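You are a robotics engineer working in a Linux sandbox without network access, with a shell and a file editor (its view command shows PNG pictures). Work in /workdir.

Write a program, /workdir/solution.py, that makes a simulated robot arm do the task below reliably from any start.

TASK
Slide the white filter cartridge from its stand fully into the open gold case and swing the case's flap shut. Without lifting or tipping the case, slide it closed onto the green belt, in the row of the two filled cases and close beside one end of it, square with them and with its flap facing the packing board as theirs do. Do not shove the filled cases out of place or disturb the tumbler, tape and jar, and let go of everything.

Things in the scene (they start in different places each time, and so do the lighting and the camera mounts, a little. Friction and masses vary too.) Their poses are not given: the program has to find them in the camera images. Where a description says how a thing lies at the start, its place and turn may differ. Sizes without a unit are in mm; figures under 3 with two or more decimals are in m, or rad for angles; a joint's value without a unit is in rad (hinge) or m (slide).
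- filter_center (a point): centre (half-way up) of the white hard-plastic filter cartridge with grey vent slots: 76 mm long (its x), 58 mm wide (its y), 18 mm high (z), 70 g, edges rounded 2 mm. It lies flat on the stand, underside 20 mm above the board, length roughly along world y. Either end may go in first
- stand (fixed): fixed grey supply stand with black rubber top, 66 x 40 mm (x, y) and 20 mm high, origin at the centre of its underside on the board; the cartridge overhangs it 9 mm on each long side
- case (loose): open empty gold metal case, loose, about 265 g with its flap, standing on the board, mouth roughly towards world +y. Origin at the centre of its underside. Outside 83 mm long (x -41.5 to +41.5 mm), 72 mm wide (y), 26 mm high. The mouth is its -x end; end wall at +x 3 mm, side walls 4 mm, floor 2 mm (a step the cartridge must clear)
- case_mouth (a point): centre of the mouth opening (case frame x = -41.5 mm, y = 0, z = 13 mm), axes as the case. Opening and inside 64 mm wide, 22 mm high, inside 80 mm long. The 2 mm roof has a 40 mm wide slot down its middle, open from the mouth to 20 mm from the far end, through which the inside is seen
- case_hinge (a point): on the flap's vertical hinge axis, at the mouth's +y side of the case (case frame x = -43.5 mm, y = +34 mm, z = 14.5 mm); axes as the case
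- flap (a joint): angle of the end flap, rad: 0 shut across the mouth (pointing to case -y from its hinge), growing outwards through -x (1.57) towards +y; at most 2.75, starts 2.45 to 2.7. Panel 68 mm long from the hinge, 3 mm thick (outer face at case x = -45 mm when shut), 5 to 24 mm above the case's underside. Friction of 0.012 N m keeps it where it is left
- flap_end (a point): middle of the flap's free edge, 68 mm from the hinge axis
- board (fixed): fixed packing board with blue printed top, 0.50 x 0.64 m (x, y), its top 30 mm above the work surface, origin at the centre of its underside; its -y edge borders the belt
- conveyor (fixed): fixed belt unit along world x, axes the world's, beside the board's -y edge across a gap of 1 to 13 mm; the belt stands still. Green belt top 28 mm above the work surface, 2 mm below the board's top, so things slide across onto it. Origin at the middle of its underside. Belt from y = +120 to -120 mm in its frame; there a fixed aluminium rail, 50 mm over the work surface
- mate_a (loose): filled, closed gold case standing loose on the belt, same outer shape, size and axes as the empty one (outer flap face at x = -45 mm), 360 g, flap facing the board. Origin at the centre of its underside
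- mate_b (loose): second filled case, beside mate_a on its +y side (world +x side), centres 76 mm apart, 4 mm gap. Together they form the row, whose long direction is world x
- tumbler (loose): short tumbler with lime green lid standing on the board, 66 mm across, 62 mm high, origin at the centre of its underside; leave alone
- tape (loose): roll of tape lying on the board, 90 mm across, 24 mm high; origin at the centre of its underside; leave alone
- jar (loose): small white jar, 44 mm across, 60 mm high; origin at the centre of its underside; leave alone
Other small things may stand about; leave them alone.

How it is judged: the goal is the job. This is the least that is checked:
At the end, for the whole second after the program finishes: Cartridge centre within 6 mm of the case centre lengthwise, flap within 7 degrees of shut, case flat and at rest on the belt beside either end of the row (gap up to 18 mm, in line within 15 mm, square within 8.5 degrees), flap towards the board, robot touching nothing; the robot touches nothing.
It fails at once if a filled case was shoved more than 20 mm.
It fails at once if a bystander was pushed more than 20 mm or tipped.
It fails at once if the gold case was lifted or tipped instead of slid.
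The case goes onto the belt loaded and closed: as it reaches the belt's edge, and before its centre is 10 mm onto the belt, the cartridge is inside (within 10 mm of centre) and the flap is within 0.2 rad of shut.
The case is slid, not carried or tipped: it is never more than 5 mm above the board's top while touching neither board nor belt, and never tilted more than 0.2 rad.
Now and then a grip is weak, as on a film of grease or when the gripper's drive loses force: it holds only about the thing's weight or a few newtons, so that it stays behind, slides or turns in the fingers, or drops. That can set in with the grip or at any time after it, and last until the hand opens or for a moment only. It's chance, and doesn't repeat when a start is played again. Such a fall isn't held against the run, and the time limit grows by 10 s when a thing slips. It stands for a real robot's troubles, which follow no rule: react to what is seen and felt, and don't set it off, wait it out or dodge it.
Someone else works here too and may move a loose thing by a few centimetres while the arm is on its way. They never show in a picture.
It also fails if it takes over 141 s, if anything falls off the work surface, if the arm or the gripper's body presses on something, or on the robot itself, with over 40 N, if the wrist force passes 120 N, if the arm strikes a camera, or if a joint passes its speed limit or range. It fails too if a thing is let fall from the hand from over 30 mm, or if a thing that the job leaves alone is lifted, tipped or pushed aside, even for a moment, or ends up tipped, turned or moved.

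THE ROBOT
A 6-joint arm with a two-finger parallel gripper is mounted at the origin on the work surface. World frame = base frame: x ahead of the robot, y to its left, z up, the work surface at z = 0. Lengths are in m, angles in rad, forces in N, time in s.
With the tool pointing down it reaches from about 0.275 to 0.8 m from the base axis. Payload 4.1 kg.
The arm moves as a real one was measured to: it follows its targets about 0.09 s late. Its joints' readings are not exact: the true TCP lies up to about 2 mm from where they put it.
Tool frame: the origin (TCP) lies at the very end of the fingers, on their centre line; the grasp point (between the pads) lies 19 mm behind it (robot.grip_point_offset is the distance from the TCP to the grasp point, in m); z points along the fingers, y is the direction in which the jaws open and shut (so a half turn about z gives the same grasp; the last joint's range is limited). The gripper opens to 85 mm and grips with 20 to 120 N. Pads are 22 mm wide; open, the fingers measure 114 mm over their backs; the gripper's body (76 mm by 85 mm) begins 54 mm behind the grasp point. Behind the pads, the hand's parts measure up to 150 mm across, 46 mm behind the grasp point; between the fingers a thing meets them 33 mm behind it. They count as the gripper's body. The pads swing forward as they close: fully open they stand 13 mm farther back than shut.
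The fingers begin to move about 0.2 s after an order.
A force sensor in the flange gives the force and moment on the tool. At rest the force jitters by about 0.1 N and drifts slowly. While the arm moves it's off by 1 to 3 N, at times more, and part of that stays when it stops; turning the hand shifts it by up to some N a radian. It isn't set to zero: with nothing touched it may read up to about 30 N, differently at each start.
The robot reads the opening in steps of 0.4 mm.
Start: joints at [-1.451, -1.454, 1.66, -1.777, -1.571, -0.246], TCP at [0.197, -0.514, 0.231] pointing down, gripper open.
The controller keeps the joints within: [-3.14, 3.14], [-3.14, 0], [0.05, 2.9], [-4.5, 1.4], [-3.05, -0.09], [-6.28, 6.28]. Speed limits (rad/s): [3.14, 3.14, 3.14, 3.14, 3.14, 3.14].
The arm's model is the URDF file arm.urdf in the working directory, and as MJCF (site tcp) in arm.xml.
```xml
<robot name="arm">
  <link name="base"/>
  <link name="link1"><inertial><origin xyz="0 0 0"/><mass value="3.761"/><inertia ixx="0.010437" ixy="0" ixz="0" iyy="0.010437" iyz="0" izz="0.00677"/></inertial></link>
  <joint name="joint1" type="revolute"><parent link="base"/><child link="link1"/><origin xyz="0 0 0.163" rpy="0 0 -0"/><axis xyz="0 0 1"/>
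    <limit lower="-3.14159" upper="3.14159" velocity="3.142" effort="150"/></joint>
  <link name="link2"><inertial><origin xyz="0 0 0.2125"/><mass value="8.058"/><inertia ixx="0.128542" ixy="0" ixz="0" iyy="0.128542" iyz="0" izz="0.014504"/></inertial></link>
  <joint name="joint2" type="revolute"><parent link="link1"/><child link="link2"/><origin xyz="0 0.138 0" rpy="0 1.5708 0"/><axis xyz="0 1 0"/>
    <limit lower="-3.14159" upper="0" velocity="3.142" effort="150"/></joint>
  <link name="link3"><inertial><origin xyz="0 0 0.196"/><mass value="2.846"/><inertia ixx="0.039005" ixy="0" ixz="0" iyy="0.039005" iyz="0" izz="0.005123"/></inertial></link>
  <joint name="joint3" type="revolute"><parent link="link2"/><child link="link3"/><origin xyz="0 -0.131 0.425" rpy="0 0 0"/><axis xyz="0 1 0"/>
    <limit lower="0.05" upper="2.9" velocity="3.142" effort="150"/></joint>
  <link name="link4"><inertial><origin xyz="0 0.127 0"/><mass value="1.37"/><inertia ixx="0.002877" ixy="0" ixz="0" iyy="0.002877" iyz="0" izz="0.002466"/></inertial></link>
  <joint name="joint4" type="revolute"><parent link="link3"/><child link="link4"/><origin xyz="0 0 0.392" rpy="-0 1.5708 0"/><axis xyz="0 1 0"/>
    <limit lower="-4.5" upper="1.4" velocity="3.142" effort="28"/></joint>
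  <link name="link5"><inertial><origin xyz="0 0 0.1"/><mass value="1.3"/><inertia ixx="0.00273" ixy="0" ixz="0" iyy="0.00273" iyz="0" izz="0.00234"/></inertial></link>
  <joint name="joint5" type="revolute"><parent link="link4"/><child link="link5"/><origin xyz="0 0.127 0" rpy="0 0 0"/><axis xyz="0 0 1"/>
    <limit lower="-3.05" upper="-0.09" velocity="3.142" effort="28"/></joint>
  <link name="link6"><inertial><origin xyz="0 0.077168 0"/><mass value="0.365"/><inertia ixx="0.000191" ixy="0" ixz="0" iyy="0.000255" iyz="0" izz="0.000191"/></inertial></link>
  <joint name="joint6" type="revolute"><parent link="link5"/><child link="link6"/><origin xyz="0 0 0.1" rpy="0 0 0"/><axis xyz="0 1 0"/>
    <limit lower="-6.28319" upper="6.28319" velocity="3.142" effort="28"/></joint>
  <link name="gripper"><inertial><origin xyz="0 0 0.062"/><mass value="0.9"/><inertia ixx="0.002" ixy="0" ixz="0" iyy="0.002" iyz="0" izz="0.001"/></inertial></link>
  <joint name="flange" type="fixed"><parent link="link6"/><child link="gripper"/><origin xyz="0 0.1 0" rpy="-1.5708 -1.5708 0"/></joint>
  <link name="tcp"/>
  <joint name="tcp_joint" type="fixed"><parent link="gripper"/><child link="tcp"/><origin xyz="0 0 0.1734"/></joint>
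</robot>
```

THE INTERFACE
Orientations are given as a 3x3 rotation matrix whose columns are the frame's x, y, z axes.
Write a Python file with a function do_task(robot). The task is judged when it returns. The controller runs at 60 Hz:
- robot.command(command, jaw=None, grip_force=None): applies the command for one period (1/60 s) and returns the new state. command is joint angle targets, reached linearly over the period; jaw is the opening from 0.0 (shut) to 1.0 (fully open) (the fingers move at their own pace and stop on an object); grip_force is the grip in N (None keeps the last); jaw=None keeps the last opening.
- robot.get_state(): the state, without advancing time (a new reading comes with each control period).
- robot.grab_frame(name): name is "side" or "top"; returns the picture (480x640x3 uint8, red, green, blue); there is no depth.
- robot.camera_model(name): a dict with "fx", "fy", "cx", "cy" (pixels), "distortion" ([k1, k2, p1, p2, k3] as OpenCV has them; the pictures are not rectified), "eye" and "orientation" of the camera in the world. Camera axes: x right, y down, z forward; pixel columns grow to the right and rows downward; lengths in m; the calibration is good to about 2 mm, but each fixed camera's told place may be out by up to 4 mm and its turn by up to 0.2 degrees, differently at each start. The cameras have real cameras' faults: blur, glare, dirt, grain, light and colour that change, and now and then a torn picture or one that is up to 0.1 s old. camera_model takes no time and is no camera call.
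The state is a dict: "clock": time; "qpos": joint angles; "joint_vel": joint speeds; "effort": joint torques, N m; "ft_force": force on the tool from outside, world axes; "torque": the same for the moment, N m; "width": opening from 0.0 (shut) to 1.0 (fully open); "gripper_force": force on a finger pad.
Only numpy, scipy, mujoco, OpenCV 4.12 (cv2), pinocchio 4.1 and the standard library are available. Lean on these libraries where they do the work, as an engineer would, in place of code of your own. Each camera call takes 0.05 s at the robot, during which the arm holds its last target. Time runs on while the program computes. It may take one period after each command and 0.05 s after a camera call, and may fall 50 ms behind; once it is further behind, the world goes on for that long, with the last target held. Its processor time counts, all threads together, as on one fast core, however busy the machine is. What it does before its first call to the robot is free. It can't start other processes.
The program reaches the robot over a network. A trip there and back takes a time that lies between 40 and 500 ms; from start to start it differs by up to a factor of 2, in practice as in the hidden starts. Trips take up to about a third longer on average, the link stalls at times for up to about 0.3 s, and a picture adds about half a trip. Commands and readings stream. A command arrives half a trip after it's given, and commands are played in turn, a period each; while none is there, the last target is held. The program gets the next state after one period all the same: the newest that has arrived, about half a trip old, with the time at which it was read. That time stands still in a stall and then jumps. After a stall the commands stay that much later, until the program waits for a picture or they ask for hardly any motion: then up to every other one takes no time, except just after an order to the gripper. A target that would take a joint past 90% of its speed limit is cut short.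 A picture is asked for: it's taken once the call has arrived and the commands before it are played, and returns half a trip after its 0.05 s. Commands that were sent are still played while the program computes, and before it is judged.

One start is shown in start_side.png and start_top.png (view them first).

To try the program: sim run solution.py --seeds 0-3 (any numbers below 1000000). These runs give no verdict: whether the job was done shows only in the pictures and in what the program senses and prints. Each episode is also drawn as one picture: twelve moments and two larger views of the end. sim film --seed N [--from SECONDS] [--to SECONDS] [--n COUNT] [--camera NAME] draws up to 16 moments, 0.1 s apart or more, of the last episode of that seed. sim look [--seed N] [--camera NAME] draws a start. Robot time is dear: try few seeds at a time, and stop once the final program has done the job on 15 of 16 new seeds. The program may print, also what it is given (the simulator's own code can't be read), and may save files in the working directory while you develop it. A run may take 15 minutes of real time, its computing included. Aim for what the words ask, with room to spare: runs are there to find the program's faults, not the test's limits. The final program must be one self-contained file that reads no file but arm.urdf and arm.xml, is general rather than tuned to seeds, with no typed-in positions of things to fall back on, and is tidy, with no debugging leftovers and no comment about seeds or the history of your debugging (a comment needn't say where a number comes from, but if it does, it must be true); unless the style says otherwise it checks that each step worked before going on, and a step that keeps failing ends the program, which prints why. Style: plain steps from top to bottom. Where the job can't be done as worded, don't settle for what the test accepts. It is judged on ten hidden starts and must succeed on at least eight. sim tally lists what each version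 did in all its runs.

View /workdir/start_side.png

View /workdir/start_top.png

```bash
cd /workdir; ls -la; cat arm.xml; sim --help; sim run --help; sim look --help; sim film --help; nproc; python3 -V
```

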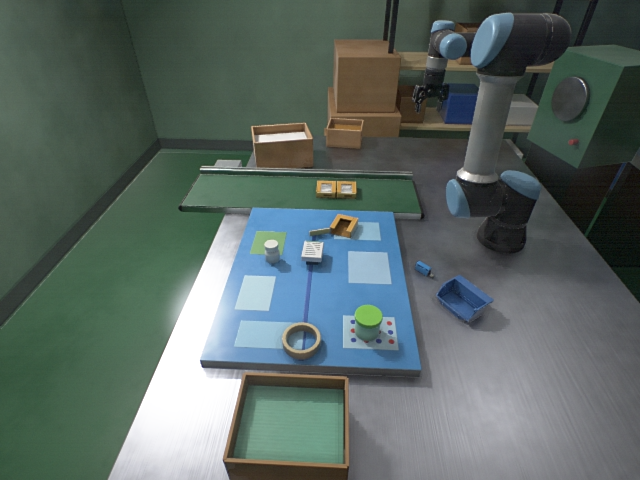

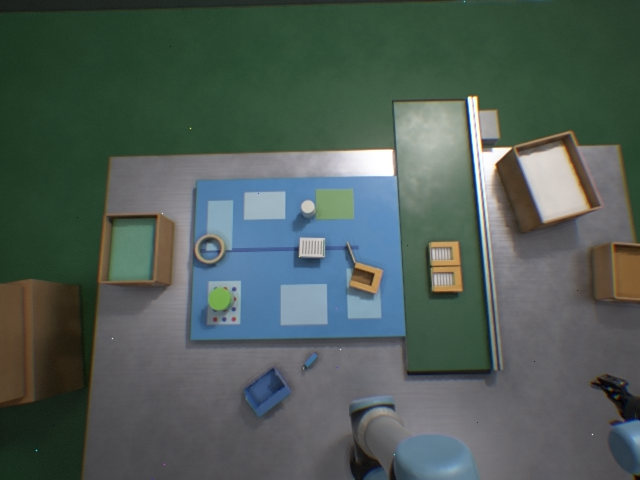

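```text
total 708
drwxr-xr-x  3 agent agent   4096 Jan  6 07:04 .
drwxr-xr-x 23 root  root    4096 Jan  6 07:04 ..
-rw-r--r--  1 agent agent   2853 Jan  1  1970 arm.urdf
-rw-r--r--  1 agent agent   1908 Jan  1  1970 arm.xml
drwxr-xr-x  2 agent agent   4096 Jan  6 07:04 pics
-rw-r--r--  1 agent agent 361414 Jan  1  1970 start_side.png
-rw-r--r--  1 agent agent 339654 Jan  1  1970 start_top.png
<mujoco model="arm">
  <compiler angle="radian" eulerseq="XYZ"/>
  <worldbody>
    <body name="link1" pos="0 0 0.163" euler="0 0 -0">
      <joint name="joint1" axis="0 0 1" range="-3.14159 3.14159" armature="2.92"/>
      <inertial pos="0 0 0" mass="3.761" fullinertia="0.010437 0.010437 0.00677 0 0 0"/>
      <body name="link2" pos="0 0.138 0" euler="0 1.5708 0">
        <joint name="joint2" axis="0 1 0" range="-3.14159 0" armature="2.92"/>
        <inertial pos="0 0 0.2125" mass="8.058" fullinertia="0.128542 0.128542 0.014504 0 0 0"/>
        <body name="link3" pos="0 -0.131 0.425" euler="0 0 0">
          <joint name="joint3" axis="0 1 0" range="0.05 2.9" armature="2.59"/>
          <inertial pos="0 0 0.196" mass="2.846" fullinertia="0.039005 0.039005 0.005123 0 0 0"/>
          <body name="link4" pos="0 0 0.392" euler="-0 1.5708 0">
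            <joint name="joint4" axis="0 1 0" range="-4.5 1.4" armature="0.302"/>
            <inertial pos="0 0.127 0" mass="1.37" fullinertia="0.002877 0.002877 0.002466 0 0 0"/>
            <body name="link5" pos="0 0.127 0" euler="0 0 0">
              <joint name="joint5" axis="0 0 1" range="-3.05 -0.09" armature="0.297"/>
              <inertial pos="0 0 0.1" mass="1.3" fullinertia="0.00273 0.00273 0.00234 0 0 0"/>
              <body name="link6" pos="0 0 0.1" euler="0 0 0">
                <joint name="joint6" axis="0 1 0" range="-6.28319 6.28319" armature="0.292"/>
                <inertial pos="0 0.077168 0" mass="0.365" fullinertia="0.000191 0.000255 0.000191 0 0 0"/>
                <body name="gripper" pos="0 0.1 0" euler="-1.5708 -1.5708 0">
                  <inertial pos="0 0 0.062" mass="0.9" diaginertia="0.002 0.002 0.001"/>
                  <site name="tcp" pos="0 0 0.1734"/>
                </body>
              </body>
            </body>
          </body>
        </body>
      </body>
    </body>
  </worldbody>
</mujoco>usage: sim [-h] {run,look,film,tally} ...

positional arguments:
  {run,look,film,tally}

options:
  -h, --help            show this help message and exit
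usage: sim run [-h] [--seeds SEEDS] [--film] program

positional arguments:
  program

options:
  -h, --help     show this help message and exit
  --seeds SEEDS
  --film
usage: sim look [-h] [--seed SEED] [--camera CAMERA]

options:
  -h, --help       show this help message and exit
  --seed SEED
  --camera CAMERA
usage: sim film [-h] [--seed SEED] [--from START] [--to STOP] [--n N]
                [--camera CAMERA]

options:
  -h, --help       show this help message and exit
  --seed SEED
  --from START
  --to STOP
  --n N
  --camera CAMERA
4
Python 3.13.15
```

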